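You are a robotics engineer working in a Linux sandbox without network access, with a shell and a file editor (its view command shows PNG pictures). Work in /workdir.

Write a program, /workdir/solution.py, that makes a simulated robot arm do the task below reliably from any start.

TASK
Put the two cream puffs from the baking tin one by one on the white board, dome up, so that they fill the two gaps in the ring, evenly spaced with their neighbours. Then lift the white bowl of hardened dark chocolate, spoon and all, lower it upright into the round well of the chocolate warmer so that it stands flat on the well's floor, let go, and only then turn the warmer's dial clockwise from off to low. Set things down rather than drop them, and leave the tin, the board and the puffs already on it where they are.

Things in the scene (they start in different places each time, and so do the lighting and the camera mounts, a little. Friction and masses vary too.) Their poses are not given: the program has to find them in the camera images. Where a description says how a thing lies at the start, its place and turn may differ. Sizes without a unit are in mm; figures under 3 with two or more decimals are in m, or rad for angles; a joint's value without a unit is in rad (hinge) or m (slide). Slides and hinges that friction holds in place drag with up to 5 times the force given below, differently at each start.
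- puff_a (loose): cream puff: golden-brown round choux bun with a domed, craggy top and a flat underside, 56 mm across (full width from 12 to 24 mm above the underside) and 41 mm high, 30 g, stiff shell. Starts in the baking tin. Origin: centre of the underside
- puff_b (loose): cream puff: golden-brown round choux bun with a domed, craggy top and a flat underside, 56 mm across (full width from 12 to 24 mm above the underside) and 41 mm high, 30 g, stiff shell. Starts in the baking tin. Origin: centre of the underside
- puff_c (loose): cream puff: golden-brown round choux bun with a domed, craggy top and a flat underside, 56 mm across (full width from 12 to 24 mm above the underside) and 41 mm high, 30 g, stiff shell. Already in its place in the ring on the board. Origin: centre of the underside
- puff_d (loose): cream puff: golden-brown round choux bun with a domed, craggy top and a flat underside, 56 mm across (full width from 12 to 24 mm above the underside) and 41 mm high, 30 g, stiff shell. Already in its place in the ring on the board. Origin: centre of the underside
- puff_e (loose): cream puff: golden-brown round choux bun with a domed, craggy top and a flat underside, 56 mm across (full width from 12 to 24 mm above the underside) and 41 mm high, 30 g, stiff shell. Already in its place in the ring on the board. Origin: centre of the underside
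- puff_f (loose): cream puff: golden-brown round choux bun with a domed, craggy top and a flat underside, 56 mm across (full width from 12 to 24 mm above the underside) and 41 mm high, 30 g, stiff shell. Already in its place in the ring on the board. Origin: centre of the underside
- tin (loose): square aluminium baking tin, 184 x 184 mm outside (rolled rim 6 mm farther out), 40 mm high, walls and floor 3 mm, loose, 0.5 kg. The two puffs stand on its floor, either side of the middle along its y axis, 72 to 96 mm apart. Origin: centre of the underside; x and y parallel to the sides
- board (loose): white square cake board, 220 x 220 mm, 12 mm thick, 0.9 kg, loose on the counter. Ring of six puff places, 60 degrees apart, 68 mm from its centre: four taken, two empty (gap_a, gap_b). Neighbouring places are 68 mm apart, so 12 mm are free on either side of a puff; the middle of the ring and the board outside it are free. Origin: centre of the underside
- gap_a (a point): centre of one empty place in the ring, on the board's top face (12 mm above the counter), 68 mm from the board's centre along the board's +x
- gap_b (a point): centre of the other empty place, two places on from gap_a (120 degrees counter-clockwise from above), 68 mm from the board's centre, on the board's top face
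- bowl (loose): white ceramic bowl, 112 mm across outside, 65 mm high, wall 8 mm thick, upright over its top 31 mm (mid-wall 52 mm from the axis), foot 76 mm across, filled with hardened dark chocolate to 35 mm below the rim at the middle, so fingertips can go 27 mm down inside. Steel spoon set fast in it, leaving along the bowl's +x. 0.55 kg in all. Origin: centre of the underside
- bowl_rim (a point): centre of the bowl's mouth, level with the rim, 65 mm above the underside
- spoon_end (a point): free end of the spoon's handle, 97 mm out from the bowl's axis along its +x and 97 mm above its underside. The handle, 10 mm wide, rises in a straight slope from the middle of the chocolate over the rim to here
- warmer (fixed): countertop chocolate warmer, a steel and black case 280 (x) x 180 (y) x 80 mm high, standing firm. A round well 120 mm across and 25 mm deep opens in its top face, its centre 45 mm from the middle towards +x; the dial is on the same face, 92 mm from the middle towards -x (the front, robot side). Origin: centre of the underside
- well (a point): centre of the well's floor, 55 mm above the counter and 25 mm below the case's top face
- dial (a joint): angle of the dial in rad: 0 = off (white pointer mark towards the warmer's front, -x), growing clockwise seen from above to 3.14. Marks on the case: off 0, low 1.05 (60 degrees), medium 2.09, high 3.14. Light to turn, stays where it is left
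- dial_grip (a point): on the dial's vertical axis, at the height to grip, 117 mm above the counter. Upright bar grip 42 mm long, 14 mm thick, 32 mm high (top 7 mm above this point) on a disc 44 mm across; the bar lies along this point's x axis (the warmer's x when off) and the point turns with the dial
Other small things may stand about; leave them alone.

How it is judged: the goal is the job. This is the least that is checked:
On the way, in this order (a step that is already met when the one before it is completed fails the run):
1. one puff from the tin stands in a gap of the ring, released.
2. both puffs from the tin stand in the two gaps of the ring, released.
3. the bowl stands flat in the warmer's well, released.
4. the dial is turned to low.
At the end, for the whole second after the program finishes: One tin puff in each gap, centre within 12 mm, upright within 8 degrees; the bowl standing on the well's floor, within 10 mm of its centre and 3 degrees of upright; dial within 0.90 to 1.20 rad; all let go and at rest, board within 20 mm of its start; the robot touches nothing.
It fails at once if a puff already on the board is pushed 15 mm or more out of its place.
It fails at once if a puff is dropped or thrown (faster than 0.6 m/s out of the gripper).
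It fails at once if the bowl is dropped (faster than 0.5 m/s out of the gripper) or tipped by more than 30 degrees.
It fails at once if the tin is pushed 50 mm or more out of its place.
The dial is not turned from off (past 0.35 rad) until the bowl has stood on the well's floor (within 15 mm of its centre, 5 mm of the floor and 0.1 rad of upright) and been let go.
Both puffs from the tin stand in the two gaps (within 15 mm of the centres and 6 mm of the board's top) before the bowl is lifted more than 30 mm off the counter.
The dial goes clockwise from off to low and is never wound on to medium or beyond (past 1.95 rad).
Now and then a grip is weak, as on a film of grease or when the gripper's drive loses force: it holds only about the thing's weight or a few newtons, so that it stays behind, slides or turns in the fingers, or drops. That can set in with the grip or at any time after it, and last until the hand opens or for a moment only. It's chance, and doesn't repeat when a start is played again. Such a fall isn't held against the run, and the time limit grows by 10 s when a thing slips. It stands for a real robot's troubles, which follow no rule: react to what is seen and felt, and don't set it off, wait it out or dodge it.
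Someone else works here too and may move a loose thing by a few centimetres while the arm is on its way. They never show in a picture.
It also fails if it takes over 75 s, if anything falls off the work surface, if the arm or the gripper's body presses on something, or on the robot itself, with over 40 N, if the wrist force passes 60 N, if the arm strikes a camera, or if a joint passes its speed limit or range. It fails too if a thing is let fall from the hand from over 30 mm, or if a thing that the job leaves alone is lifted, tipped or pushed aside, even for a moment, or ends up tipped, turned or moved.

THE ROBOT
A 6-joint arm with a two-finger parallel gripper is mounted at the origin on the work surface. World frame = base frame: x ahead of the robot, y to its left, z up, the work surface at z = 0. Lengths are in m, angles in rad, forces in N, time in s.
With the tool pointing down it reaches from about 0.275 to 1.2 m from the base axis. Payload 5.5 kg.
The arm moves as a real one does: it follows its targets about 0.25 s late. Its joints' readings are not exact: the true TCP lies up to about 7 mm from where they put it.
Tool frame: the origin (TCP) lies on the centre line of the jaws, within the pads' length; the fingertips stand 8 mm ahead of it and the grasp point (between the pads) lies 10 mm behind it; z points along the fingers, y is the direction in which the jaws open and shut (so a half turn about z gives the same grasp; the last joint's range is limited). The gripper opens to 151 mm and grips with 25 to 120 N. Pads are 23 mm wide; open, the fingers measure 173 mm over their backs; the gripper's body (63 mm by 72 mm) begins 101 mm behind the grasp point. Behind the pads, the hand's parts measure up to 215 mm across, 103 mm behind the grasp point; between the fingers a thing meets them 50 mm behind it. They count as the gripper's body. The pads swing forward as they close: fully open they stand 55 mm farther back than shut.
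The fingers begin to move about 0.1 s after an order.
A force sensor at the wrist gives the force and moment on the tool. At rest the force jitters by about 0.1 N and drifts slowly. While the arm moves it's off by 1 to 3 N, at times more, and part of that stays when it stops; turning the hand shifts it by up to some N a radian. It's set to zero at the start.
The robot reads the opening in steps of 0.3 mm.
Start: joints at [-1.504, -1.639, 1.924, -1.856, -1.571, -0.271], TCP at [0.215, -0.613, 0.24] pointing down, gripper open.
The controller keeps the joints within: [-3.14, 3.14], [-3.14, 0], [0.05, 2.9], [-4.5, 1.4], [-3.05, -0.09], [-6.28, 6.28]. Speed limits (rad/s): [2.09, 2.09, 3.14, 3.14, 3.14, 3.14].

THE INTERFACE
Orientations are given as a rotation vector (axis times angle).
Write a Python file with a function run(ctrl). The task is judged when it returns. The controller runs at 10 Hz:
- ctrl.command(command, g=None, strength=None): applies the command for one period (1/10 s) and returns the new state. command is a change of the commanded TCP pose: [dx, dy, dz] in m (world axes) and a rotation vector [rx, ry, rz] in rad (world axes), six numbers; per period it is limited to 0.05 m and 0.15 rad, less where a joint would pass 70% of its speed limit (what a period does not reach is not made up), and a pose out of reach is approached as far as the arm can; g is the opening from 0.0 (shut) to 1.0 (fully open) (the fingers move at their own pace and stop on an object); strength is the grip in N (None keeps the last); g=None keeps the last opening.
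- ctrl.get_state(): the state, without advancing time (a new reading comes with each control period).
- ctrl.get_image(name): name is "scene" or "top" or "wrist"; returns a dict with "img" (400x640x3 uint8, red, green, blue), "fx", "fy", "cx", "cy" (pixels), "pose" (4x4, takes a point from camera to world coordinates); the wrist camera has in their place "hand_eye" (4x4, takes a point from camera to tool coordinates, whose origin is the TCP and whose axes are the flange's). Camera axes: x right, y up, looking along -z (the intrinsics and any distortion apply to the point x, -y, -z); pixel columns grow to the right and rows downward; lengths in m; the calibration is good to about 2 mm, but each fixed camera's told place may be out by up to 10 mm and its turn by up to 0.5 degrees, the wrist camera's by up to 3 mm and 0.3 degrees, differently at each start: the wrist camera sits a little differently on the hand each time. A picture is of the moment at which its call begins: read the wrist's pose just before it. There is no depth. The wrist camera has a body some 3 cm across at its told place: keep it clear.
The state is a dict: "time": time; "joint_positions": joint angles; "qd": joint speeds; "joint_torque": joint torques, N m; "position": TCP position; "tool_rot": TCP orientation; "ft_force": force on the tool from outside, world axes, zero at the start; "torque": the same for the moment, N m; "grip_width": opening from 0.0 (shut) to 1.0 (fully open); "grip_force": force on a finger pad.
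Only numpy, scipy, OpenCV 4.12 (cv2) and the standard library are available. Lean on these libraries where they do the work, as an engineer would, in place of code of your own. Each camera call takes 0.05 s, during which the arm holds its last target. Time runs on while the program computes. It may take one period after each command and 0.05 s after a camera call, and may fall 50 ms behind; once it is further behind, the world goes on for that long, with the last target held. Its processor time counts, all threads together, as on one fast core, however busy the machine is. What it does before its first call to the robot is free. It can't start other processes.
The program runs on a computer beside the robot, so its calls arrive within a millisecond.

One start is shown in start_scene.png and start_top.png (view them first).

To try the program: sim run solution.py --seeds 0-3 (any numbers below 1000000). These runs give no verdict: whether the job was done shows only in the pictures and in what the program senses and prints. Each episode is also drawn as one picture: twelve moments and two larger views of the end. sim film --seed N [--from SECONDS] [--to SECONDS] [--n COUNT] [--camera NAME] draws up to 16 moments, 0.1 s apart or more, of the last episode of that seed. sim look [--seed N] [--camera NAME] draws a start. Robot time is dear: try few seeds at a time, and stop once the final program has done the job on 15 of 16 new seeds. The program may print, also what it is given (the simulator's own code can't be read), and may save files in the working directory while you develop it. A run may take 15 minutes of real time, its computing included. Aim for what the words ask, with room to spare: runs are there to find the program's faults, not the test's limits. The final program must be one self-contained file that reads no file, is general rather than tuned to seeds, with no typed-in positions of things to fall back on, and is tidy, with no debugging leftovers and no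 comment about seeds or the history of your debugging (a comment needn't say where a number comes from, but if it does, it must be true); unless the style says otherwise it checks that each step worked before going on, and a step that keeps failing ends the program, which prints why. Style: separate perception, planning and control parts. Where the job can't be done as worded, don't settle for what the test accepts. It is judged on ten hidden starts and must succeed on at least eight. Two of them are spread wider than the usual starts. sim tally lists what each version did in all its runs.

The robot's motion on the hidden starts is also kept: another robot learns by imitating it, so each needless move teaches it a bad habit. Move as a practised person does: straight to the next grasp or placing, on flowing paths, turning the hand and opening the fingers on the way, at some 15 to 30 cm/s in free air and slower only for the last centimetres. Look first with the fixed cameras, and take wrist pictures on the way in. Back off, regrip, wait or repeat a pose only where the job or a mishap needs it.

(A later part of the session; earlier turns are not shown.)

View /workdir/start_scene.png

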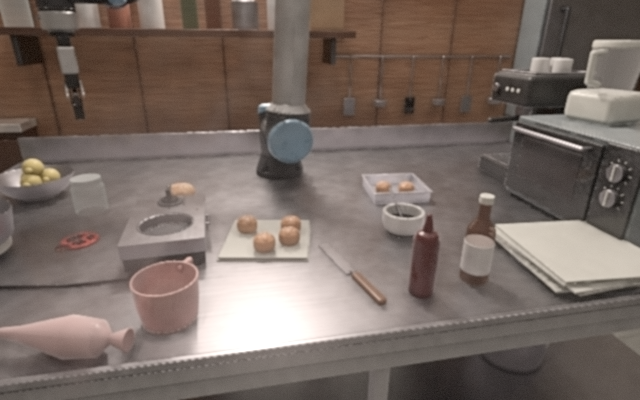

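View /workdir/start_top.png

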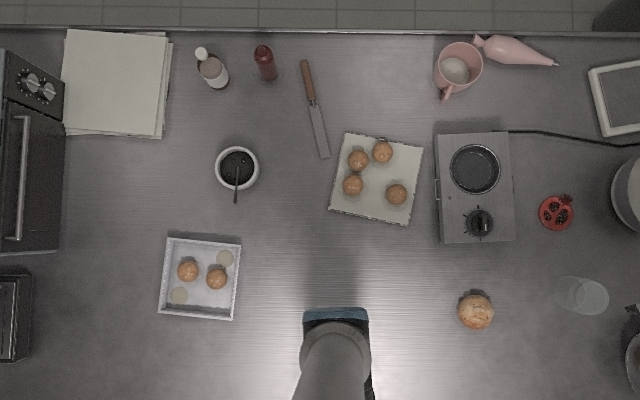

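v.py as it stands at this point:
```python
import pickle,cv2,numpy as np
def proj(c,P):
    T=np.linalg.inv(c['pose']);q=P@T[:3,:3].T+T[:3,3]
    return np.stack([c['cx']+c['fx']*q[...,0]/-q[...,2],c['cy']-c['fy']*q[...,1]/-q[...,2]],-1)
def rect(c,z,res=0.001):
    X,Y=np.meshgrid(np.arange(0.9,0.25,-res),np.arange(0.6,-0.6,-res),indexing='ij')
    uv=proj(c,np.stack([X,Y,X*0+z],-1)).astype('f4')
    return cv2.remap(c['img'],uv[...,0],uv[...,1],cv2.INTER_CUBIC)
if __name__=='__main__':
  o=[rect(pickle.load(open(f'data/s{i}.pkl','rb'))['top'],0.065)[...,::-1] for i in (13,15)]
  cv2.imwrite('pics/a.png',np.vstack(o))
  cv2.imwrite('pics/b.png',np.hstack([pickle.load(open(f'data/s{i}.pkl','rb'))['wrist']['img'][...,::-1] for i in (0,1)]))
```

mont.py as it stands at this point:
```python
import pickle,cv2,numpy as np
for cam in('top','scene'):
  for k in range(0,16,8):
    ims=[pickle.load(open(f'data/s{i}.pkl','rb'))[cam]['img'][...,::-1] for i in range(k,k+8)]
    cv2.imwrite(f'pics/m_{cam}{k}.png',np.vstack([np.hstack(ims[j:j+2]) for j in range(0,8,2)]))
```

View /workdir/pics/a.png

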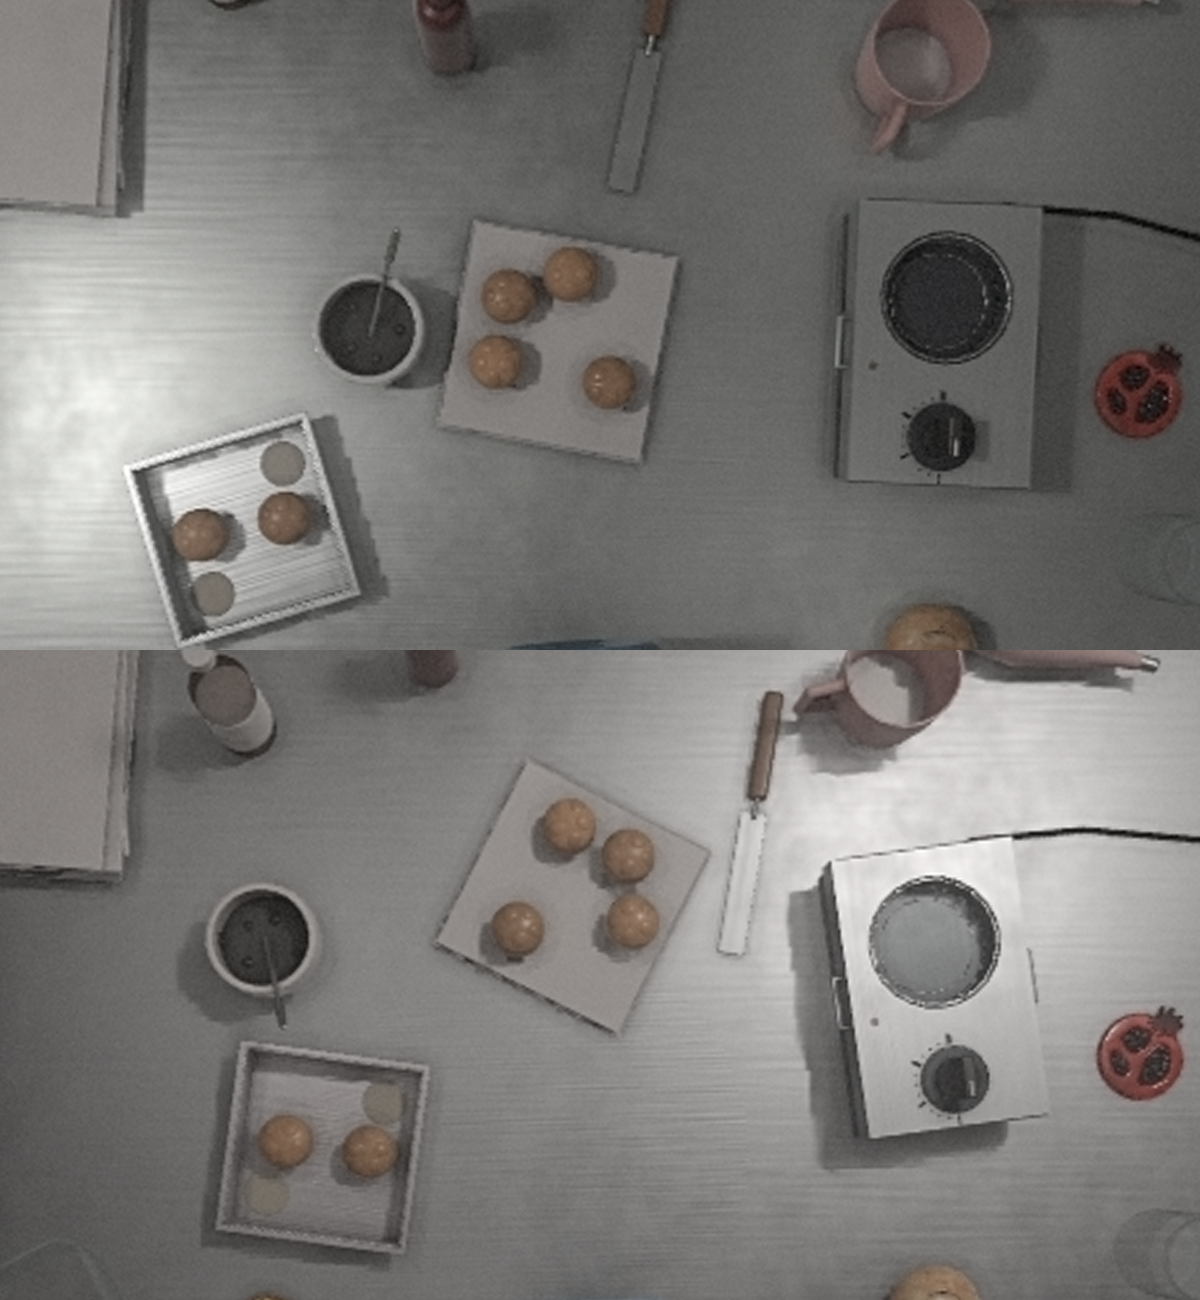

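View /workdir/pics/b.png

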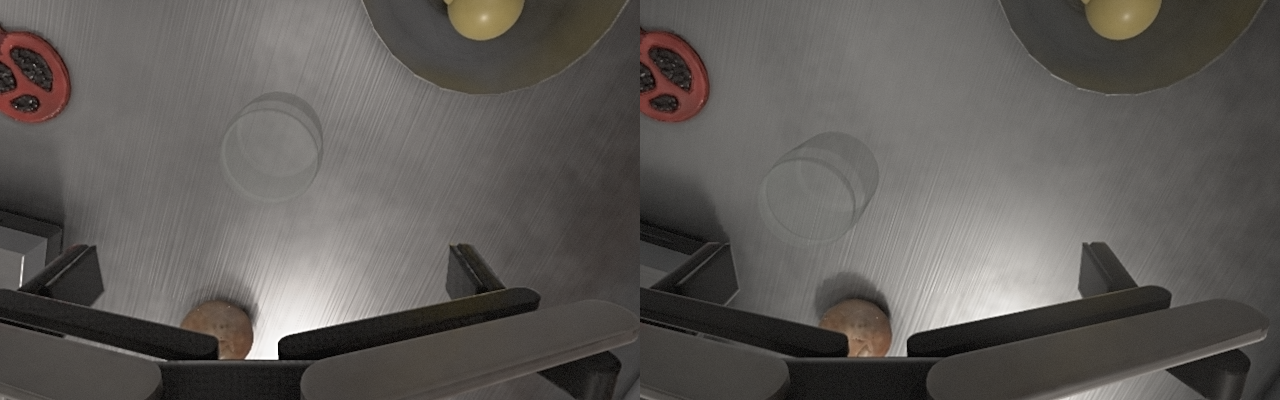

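```bash
cd /workdir; cat > probe2.py <<'E'
import numpy as np, pickle
from scipy.spatial.transform import Rotation as R
def run(ctrl):
    s=ctrl.get_state(); log=[]; pics=[]
    top=ctrl.get_image('top')
    def hit(u,v,z):
        d=top['pose'][:3,:3]@np.array([(u-top['cx'])/top['fx'],-(v-top['cy'])/top['fy'],-1]);o=top['pose'][:3,3]
        return o+d*(z-o[2])/d[2]
    M=R.from_rotvec(s['tool_rot']).as_matrix()
    cur=np.r_[s['position'],np.arctan2(M[1,0],M[0,0])]
    def pic(tag):
        st=ctrl.get_state(); im=ctrl.get_image('wrist'); pics.append((tag,st,im))
    def step(p,g=None):
        nonlocal cur
        d=p-cur; st=ctrl.command([*d[:3],0,0,d[3]],g,25); cur=p.copy(); log.append((p,g,st))
    def go(p,g=None,tag=None,wait=5):
        a=cur.copy();p=np.array(p,float); n=int(max(np.linalg.norm(p[:3]-a[:3])/0.02,abs(p[3]-a[3])/0.09,4))+1
        for i in range(1,n+1):
            t=i/n; step(a+(p-a)*(t*t*(3-2*t)),g)
            if tag and i==n*2//3: pic(tag+'_mv')
        for i in range(wait): step(p,g)
        if tag: pic(tag)
    well=hit(473,170,.08); dial=hit(478,225,.09); board=hit(370,190,.03); bowl=hit(239,164,.065); tin=hit(224,240,.02)
    print(well,dial,board,bowl,tin)
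    pic('open')
    go([*well[:2],.24,-1.57],0.85,'well')
    go([*dial[:2],.22,0],0.6,'dial')
    go([*dial[:2],.15,0],0.25,'dial2')
    go([*dial[:2],.2,0],0.0,'shut',wait=3)
    go([*board[:2],.18,0],0.37,'board')
    go([*bowl[:2],.18,0.8],0.9,'bowl')
    go([*bowl[:2],.11,0.8],0.74,'bowl2')
    go([*tin[:2],.16,1.57],0.53,'tin')
    go([*tin[:2],.08,1.57],0.53,'tin2')
    pickle.dump((log,pics),open('data/probe2.pkl','wb'))
E
sim run probe2.py --seeds 0; python3 - <<'E'
import pickle,cv2,numpy as np
np.set_printoptions(precision=4,suppress=True,linewidth=200)
log,pics=pickle.load(open('data/probe2.pkl','rb'))
for p,g,s in log[:75]: print(round(s['time'],2),p,s['position'],g,round(s['grip_width'],3),s['ft_force'].round(1))
ims=[cv2.putText(im['img'][...,::-1].copy(),t,(5,20),0,.7,(0,255,0)) for t,s,im in pics if t in('well','well_mv','dial','dial2','shut','board','bowl','bowl2','tin','tin2','bowl_mv','board_mv')]
cv2.imwrite('pics/a.png',np.vstack([np.hstack(ims[j:j+3]) for j in range(0,12,3)]))
for i in range(5): print(pickle.load(open(f'data/s{i}.pkl','rb'))['wrist']['hand_eye'][:3].ravel())
E
```

View /workdir/pics/a.png

```text
seed 0: ran (17.2 s)
  peaks (forces smoothed over 0.04 s; joint_speed as a share of its limit): {'wrist_N': 1.23, 'joint_speed': 0.44}
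  printed:
    [ 0.61711603 -0.33617213  0.08      ] [ 0.47841058 -0.33802218  0.09      ] [ 0.57572363 -0.08185267  0.03      ] [0.64114802 0.25414688 0.065     ] [0.45011976 0.29849314 0.02      ]
seed 0 drawn, picture: /workdir/pics/film_34_0.png
1 run
0.2 [ 0.2173 -0.612   0.24   -1.2346] [ 0.2155 -0.6132  0.24  ] 0.85 0.999 [-0.4  0.  -0.1]
0.3 [ 0.2227 -0.6082  0.24   -1.2391] [ 0.2162 -0.6128  0.24  ] 0.85 0.934 [-0.7 -0.5  0.1]
0.4 [ 0.2314 -0.6023  0.24   -1.2464] [ 0.2186 -0.6111  0.24  ] 0.85 0.853 [-1.2 -0.5  0.2]
0.5 [ 0.243  -0.5943  0.24   -1.2561] [ 0.2235 -0.6078  0.24  ] 0.85 0.849 [-0.8 -0.4  0.1]
0.6 [ 0.2572 -0.5845  0.24   -1.268 ] [ 0.2312 -0.6026  0.24  ] 0.85 0.849 [-1.4 -0.5 -0.4]
0.7 [ 0.2737 -0.573   0.24   -1.2819] [ 0.2416 -0.5955  0.24  ] 0.85 0.849 [-1.8 -0.4 -0.1]
0.8 [ 0.2923 -0.5603  0.24   -1.2974] [ 0.2548 -0.5867  0.24  ] 0.85 0.849 [-1.3  0.1 -0.8]
0.9 [ 0.3125 -0.5463  0.24   -1.3144] [ 0.2702 -0.5762  0.2401] 0.85 0.849 [-1.3 -0.9 -0.6]
1.0 [ 0.3341 -0.5314  0.24   -1.3326] [ 0.2878 -0.5643  0.24  ] 0.85 0.849 [-0.2  0.1 -1.1]
1.1 [ 0.3568 -0.5157  0.24   -1.3516] [ 0.3072 -0.5511  0.24  ] 0.85 0.849 [-0.3 -0.2 -0.6]
1.2 [ 0.3803 -0.4995  0.24   -1.3713] [ 0.328 -0.537  0.24 ] 0.85 0.849 [ 0.9  1.2 -0.7]
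1.3 [ 0.4042 -0.483   0.24   -1.3914] [ 0.35  -0.522  0.24 ] 0.85 0.849 [-2.2 -0.3 -0.4]
1.4 [ 0.4283 -0.4664  0.24   -1.4116] [ 0.3729 -0.5064  0.24  ] 0.85 0.849 [-0.2  2.1 -0.9]
1.5 [ 0.4522 -0.4499  0.24   -1.4317] [ 0.3964 -0.4903  0.2401] 0.85 0.849 [ 0.4  1.5 -0.2]
1.6 [ 0.4757 -0.4337  0.24   -1.4514] [ 0.42   -0.4741  0.2401] 0.85 0.849 [0.  1.4 0.4]
1.7 [ 0.4984 -0.4181  0.24   -1.4704] [ 0.4436 -0.4578  0.2401] 0.85 0.849 [-0.3  0.2 -0.2]
1.85 [ 0.52   -0.4031  0.24   -1.4886] [ 0.4758 -0.4353  0.2401] 0.85 0.849 [ 0.9 -0.3 -0.7]
1.95 [ 0.5403 -0.3892  0.24   -1.5055] [ 0.4944 -0.4222  0.2401] 0.85 0.849 [ 1.5  0.1 -0.9]
2.05 [ 0.5588 -0.3764  0.24   -1.5211] [ 0.5136 -0.4089  0.2401] 0.85 0.849 [1.7 0.3 0.2]
2.15 [ 0.5753 -0.365   0.24   -1.5349] [ 0.5327 -0.3958  0.2401] 0.85 0.849 [-0.8  1.1 -0.8]
2.25 [ 0.5896 -0.3552  0.24   -1.5469] [ 0.5508 -0.3831  0.2401] 0.85 0.849 [0.7 0.1 1. ]
2.35 [ 0.6012 -0.3472  0.24   -1.5566] [ 0.5674 -0.3715  0.2401] 0.85 0.849 [ 0.5  0.2 -1.1]
2.45 [ 0.6098 -0.3412  0.24   -1.5639] [ 0.582  -0.3613  0.2401] 0.85 0.849 [ 0.2  1.3 -0.5]
2.55 [ 0.6152 -0.3375  0.24   -1.5684] [ 0.5941 -0.3527  0.2401] 0.85 0.849 [ 0.3  0.4 -0.1]
2.65 [ 0.6171 -0.3362  0.24   -1.57  ] [ 0.6035 -0.346   0.2401] 0.85 0.849 [ 1.   0.3 -0.1]
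2.75 [ 0.6171 -0.3362  0.24   -1.57  ] [ 0.6098 -0.3415  0.24  ] 0.85 0.849 [ 0.7  0.9 -1. ]
2.85 [ 0.6171 -0.3362  0.24   -1.57  ] [ 0.6135 -0.3388  0.24  ] 0.85 0.849 [ 0.3 -0.4  0.2]
2.95 [ 0.6171 -0.3362  0.24   -1.57  ] [ 0.6154 -0.3374  0.24  ] 0.85 0.849 [0.6 0.2 0.1]
3.05 [ 0.6171 -0.3362  0.24   -1.57  ] [ 0.6163 -0.3368  0.24  ] 0.85 0.849 [ 0.4 -0.  -0.1]
3.15 [ 0.6171 -0.3362  0.24   -1.57  ] [ 0.6167 -0.3365  0.24  ] 0.85 0.849 [ 0.5  0.  -0.6]
3.3 [ 0.6159 -0.3362  0.2398 -1.556 ] [ 0.617  -0.3363  0.24  ] 0.6 0.849 [ 0.4 -0.1 -0.3]
3.4 [ 0.6124 -0.3362  0.2393 -1.5162] [ 0.6165 -0.3363  0.2399] 0.6 0.757 [ 0.2 -0.3 -0.3]
3.5 [ 0.6068 -0.3363  0.2385 -1.4537] [ 0.615  -0.3362  0.2397] 0.6 0.649 [ 0.5  0.5 -0.8]
3.6 [ 0.5996 -0.3364  0.2375 -1.3719] [ 0.6119 -0.3363  0.2392] 0.6 0.599 [-0.2  0.2 -1.2]
3.7 [ 0.591  -0.3365  0.2362 -1.2739] [ 0.6071 -0.3364  0.2386] 0.6 0.599 [ 0.3 -0.4  0.2]
3.8 [ 0.5812 -0.3367  0.2348 -1.163 ] [ 0.6006 -0.3365  0.2377] 0.6 0.599 [ 0.8 -0.5  0.7]
3.9 [ 0.5705 -0.3368  0.2333 -1.0424] [ 0.5928 -0.3366  0.2366] 0.6 0.599 [ 0.6 -0.4 -1.3]
4.0 [ 0.5593 -0.3369  0.2317 -0.9153] [ 0.5836 -0.3368  0.2352] 0.6 0.599 [-1.1  1.  -0.2]
4.1 [ 0.5478 -0.3371  0.23   -0.785 ] [ 0.5736 -0.337   0.2338] 0.6 0.599 [ 0.5 -0.7 -0.1]
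4.2 [ 0.5363 -0.3373  0.2283 -0.6547] [ 0.5629 -0.3371  0.2324] 0.6 0.599 [ 0.9 -1.   0.9]
4.3 [ 0.525  -0.3374  0.2267 -0.5276] [ 0.5518 -0.3373  0.2308] 0.6 0.599 [ 0.3 -0.4  0.3]
4.4 [ 0.5144 -0.3375  0.2252 -0.407 ] [ 0.5405 -0.3375  0.2292] 0.6 0.599 [-1.5  0.7 -0.2]
4.55 [ 0.5046 -0.3377  0.2238 -0.2961] [ 0.5253 -0.3377  0.227 ] 0.6 0.599 [ 0.6  1.3 -1.1]
4.65 [ 0.4959 -0.3378  0.2225 -0.1981] [ 0.5166 -0.3377  0.2257] 0.6 0.599 [ 0.2 -0.2 -0.7]
4.75 [ 0.4887 -0.3379  0.2215 -0.1163] [ 0.5079 -0.3378  0.2244] 0.6 0.599 [-1.1 -1.4  0.5]
4.85 [ 0.4832 -0.338   0.2207 -0.0538] [ 0.4998 -0.3379  0.2232] 0.6 0.599 [-0.5 -1.  -0.7]
4.95 [ 0.4796 -0.338   0.2202 -0.014 ] [ 0.4926 -0.338   0.2222] 0.6 0.599 [-0.4  0.1 -0.3]
5.05 [ 0.4784 -0.338   0.22    0.    ] [ 0.4869 -0.338   0.2213] 0.6 0.599 [-0.8 -0.5 -0.4]
5.15 [ 0.4784 -0.338   0.22    0.    ] [ 0.483  -0.338   0.2207] 0.6 0.599 [-2.4 -0.7 -1.1]
5.25 [ 0.4784 -0.338   0.22    0.    ] [ 0.4807 -0.338   0.2203] 0.6 0.599 [-0.9 -1.2  0.2]
5.35 [ 0.4784 -0.338   0.22    0.    ] [ 0.4795 -0.338   0.2202] 0.6 0.599 [-0.6  0.1  0.1]
5.45 [ 0.4784 -0.338   0.22    0.    ] [ 0.4789 -0.338   0.2201] 0.6 0.599 [-0.7 -0.3 -0. ]
5.55 [ 0.4784 -0.338   0.22    0.    ] [ 0.4787 -0.338   0.22  ] 0.6 0.599 [-0.6 -0.2  0.1]
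5.7 [ 0.4784 -0.338   0.2127  0.    ] [ 0.4785 -0.3381  0.2198] 0.25 0.599 [-0.7 -0.3  0.3]
5.8 [ 0.4784 -0.338   0.1954  0.    ] [ 0.4786 -0.3382  0.2173] 0.25 0.505 [-0.3 -0.2  0.8]
5.9 [ 0.4784 -0.338   0.1746  0.    ] [ 0.4787 -0.3384  0.2094] 0.25 0.4 [-0.7 -1.7  1.8]
6.05 [ 0.4784 -0.338   0.1573  0.    ] [ 0.4787 -0.3383  0.1903] 0.25 0.253 [-0.8  0.   0.2]
6.15 [ 0.4784 -0.338   0.15    0.    ] [ 0.4787 -0.3384  0.1771] 0.25 0.25 [-1.   0.2  0.4]
6.25 [ 0.4784 -0.338   0.15    0.    ] [ 0.4786 -0.3383  0.1654] 0.25 0.25 [-1.5 -0.6 -0.7]
6.35 [ 0.4784 -0.338   0.15    0.    ] [ 0.4784 -0.338   0.1577] 0.25 0.25 [-0.9 -0.1 -0.2]
6.45 [ 0.4784 -0.338   0.15    0.    ] [ 0.4784 -0.338   0.1537] 0.25 0.25 [-0.8  0.1 -0.5]
6.55 [ 0.4784 -0.338   0.15    0.    ] [ 0.4784 -0.338   0.1518] 0.25 0.25 [-1.2 -0.5 -0.2]
6.65 [ 0.4784 -0.338   0.15    0.    ] [ 0.4784 -0.338   0.1508] 0.25 0.25 [-0.6 -0.1 -0.1]
6.8 [ 0.4784 -0.338   0.1552  0.    ] [ 0.4784 -0.338   0.1504] 0.0 0.25 [-1.   0.1 -0.3]
6.9 [ 0.4784 -0.338   0.1676  0.    ] [ 0.4783 -0.3379  0.1521] 0.0 0.155 [-1.1  0.1  0. ]
7.0 [ 0.4784 -0.338   0.1824  0.    ] [ 0.4783 -0.3379  0.1576] 0.0 0.05 [-0.9  0.  -0.9]
7.15 [ 0.4784 -0.338   0.1948  0.    ] [ 0.4785 -0.3382  0.1712] 0.0 0.0 [-0.3  0.5  0.9]
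7.25 [ 0.4784 -0.338   0.2     0.    ] [ 0.4785 -0.3382  0.1805] 0.0 0.0 [-0.8  0.2 -1.1]
7.35 [ 0.4784 -0.338   0.2     0.    ] [ 0.4786 -0.3383  0.1889] 0.0 0.0 [-0.1 -0.4  0.9]
7.45 [ 0.4784 -0.338   0.2     0.    ] [ 0.4786 -0.3383  0.1944] 0.0 0.0 [-0.7  0.2  0. ]
7.55 [ 0.4784 -0.338   0.2     0.    ] [ 0.4785 -0.3382  0.1973] 0.0 -0.0 [-0.1  0.2 -0.1]
7.7 [ 0.4798 -0.3343  0.1997  0.    ] [ 0.4786 -0.3379  0.1991] 0.37 0.0 [-0.5  0.  -0.4]
7.8 [ 0.4838 -0.3238  0.1989  0.    ] [ 0.4791 -0.3365  0.1995] 0.37 0.094 [-0.5 -0.1 -0.2]
7.9 [ 0.4899 -0.3078  0.1976  0.    ] [ 0.4809 -0.3319  0.1994] 0.37 0.202 [-0.9 -0.2  0.6]
8.0 [ 0.4977 -0.2872  0.196   0.    ] [ 0.4845 -0.3227  0.1987] 0.37 0.307 [-2.  -1.5  0.2]
[ 0.001   0.9434  0.3317  0.0884  1.     -0.0012  0.0006  0.0229  0.001   0.3317 -0.9434 -0.2138]
[ 0.001   0.9434  0.3317  0.0884  1.     -0.0012  0.0006  0.0228  0.001   0.3317 -0.9434 -0.2138]
[ 0.001   0.9434  0.3317  0.0884  1.     -0.0012  0.0006  0.0228  0.001   0.3317 -0.9434 -0.2138]
[ 0.001   0.9434  0.3317  0.0884  1.     -0.0012  0.0006  0.0229  0.001   0.3317 -0.9434 -0.2138]
[ 0.001   0.9434  0.3317  0.0884  1.     -0.0012  0.0006  0.0228  0.001   0.3317 -0.9434 -0.2138]
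```

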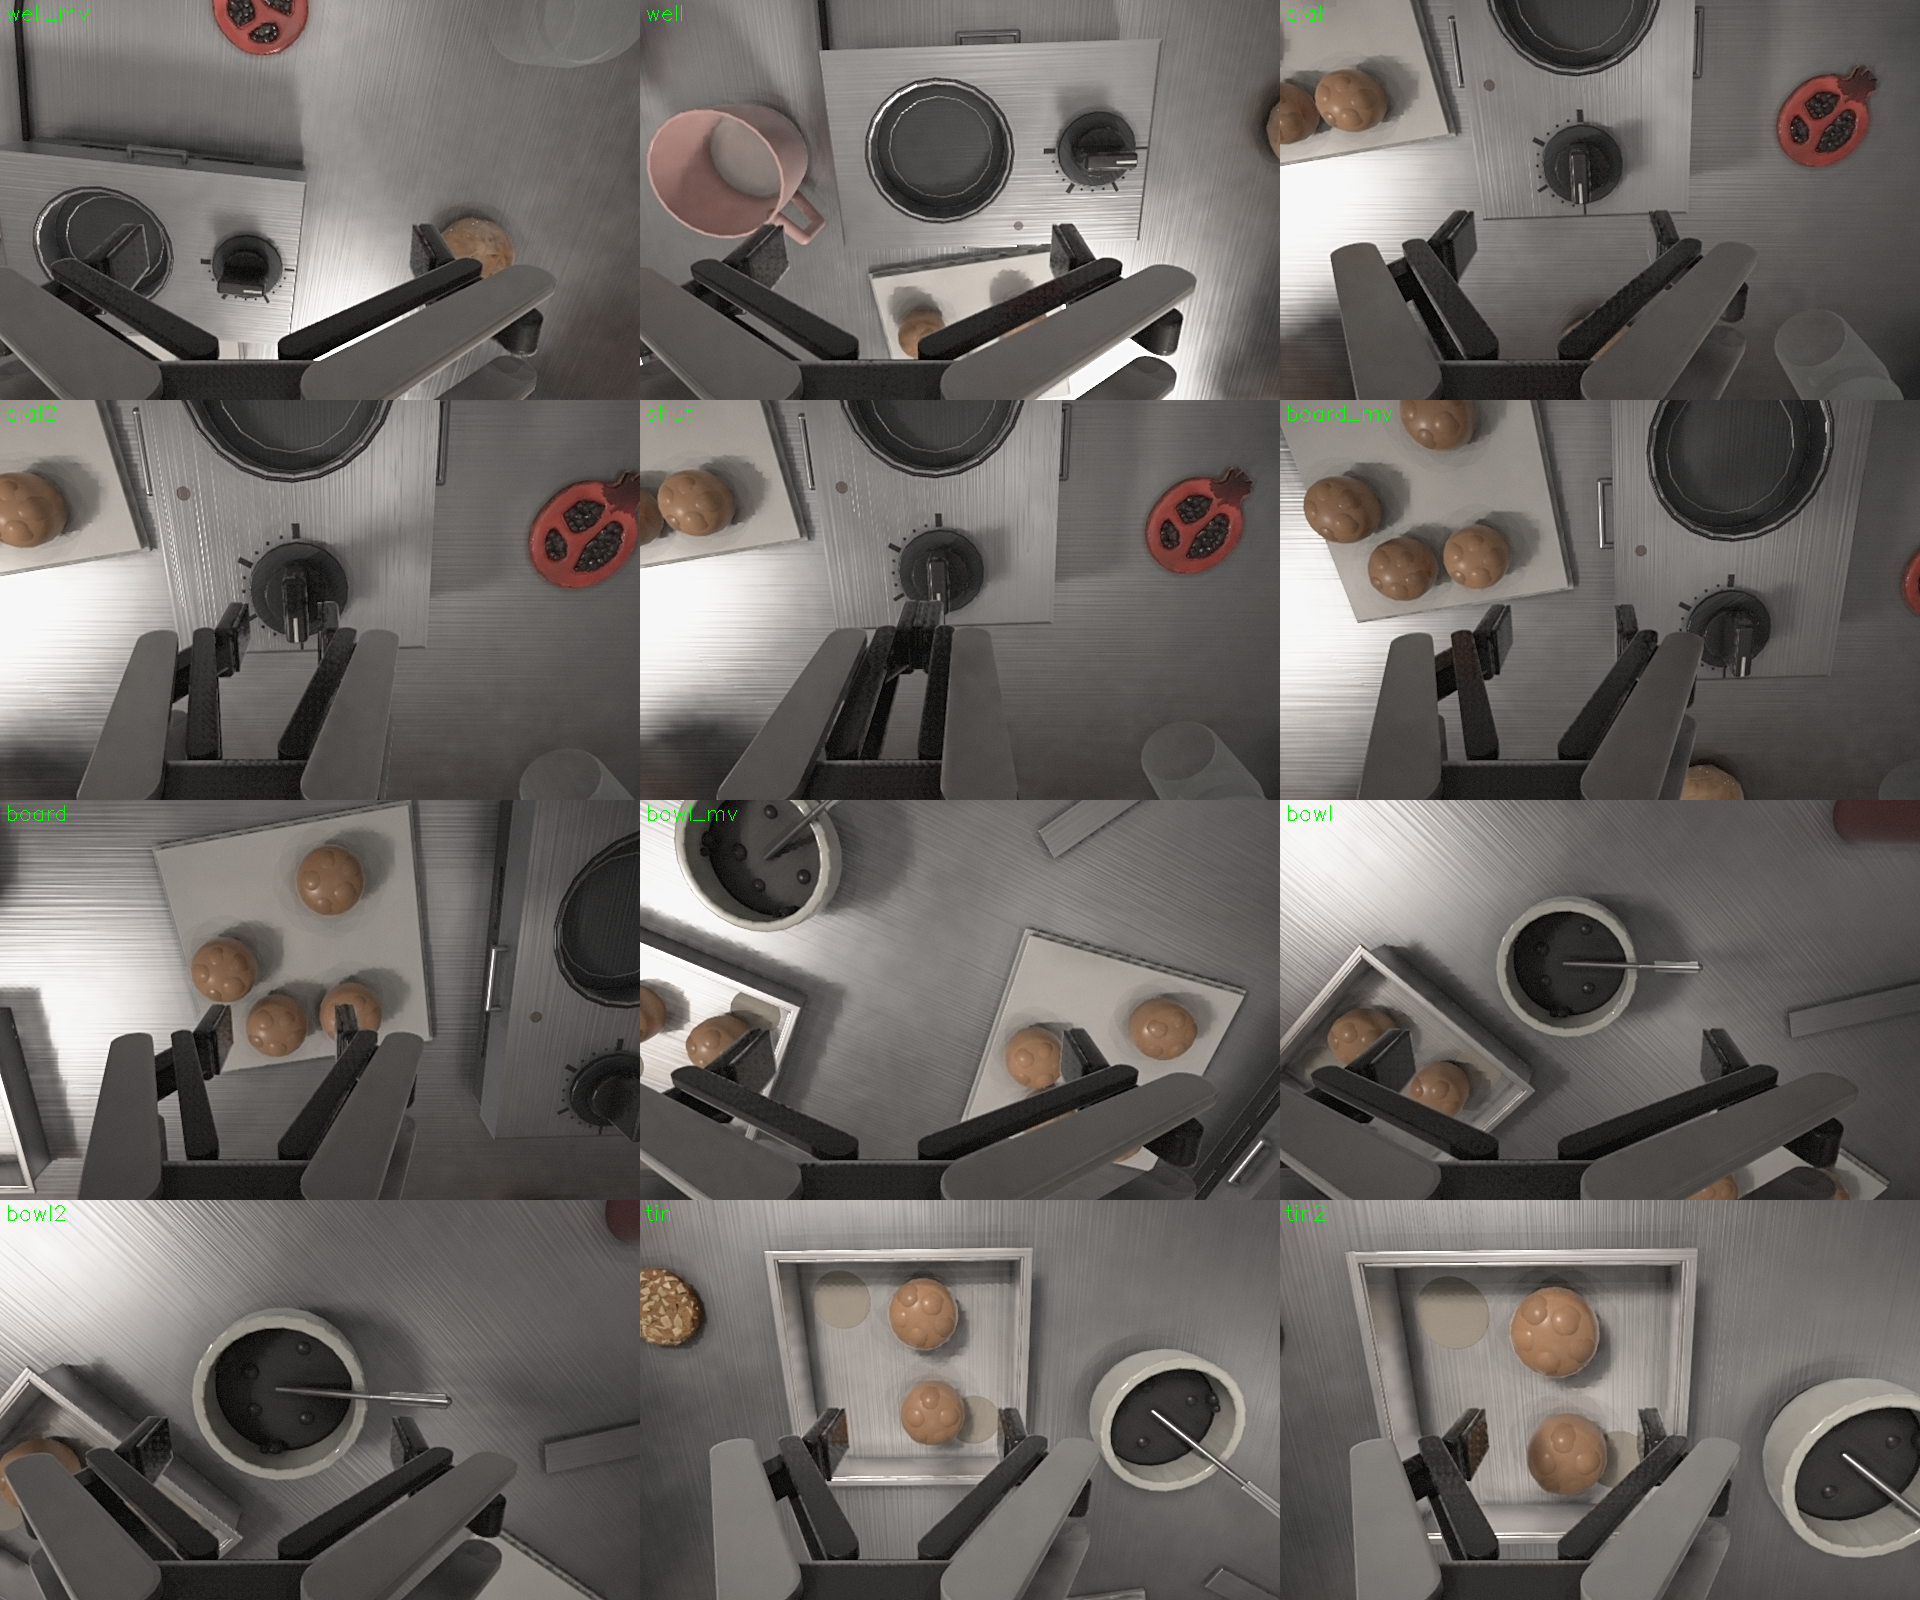

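```bash
cd /workdir; cat > v2.py <<'E'
import pickle,cv2,numpy as np
from v import proj
from scipy.spatial.transform import Rotation as R
log,pics=pickle.load(open('data/probe2.pkl','rb'))
C={}
for t,s,im in pics:
    T=np.eye(4);T[:3,:3]=R.from_rotvec(s['tool_rot']).as_matrix();T[:3,3]=s['position']
    C[t]=dict(im,pose=T@im['hand_eye'])
def rect(c,ctr,z,h,n=480):
    a=np.linspace(h,-h,n);X,Y=np.meshgrid(ctr[0]+a,ctr[1]+a,indexing='ij')
    uv=proj(c,np.stack([X,Y,X*0+z],-1)).astype('f4')
    o=cv2.remap(c['img'],uv[...,0],uv[...,1],cv2.INTER_CUBIC)[...,::-1]
    o=(255*(o/255.)**.6).astype('u1').copy()
    for k in np.arange(-.08,.081,.01):
        p=int((h-k)/(2*h)*(n-1)); cv2.line(o,(p,0),(p,8),(0,255,0));cv2.line(o,(0,p),(8,p),(0,255,0))
    return o
if __name__=='__main__':
  w=(.617,-.336);d=(.478,-.338)
  rows=[[rect(C[t],w,.08,.08) for t in('well','well_mv','board_mv')]+[rect(C['bowl2'],(.641,.254),.065,.12)],
  [rect(C[t],d,.085,.05) for t in('well','dial','dial2','board_mv')],
  [rect(C[t],d,.124,.05) for t in('well','dial','dial2','board_mv')]]
  cv2.imwrite('pics/a.png',np.vstack([np.hstack(r) for r in rows]))
E
python3 v2.py
```

View /workdir/pics/a.png

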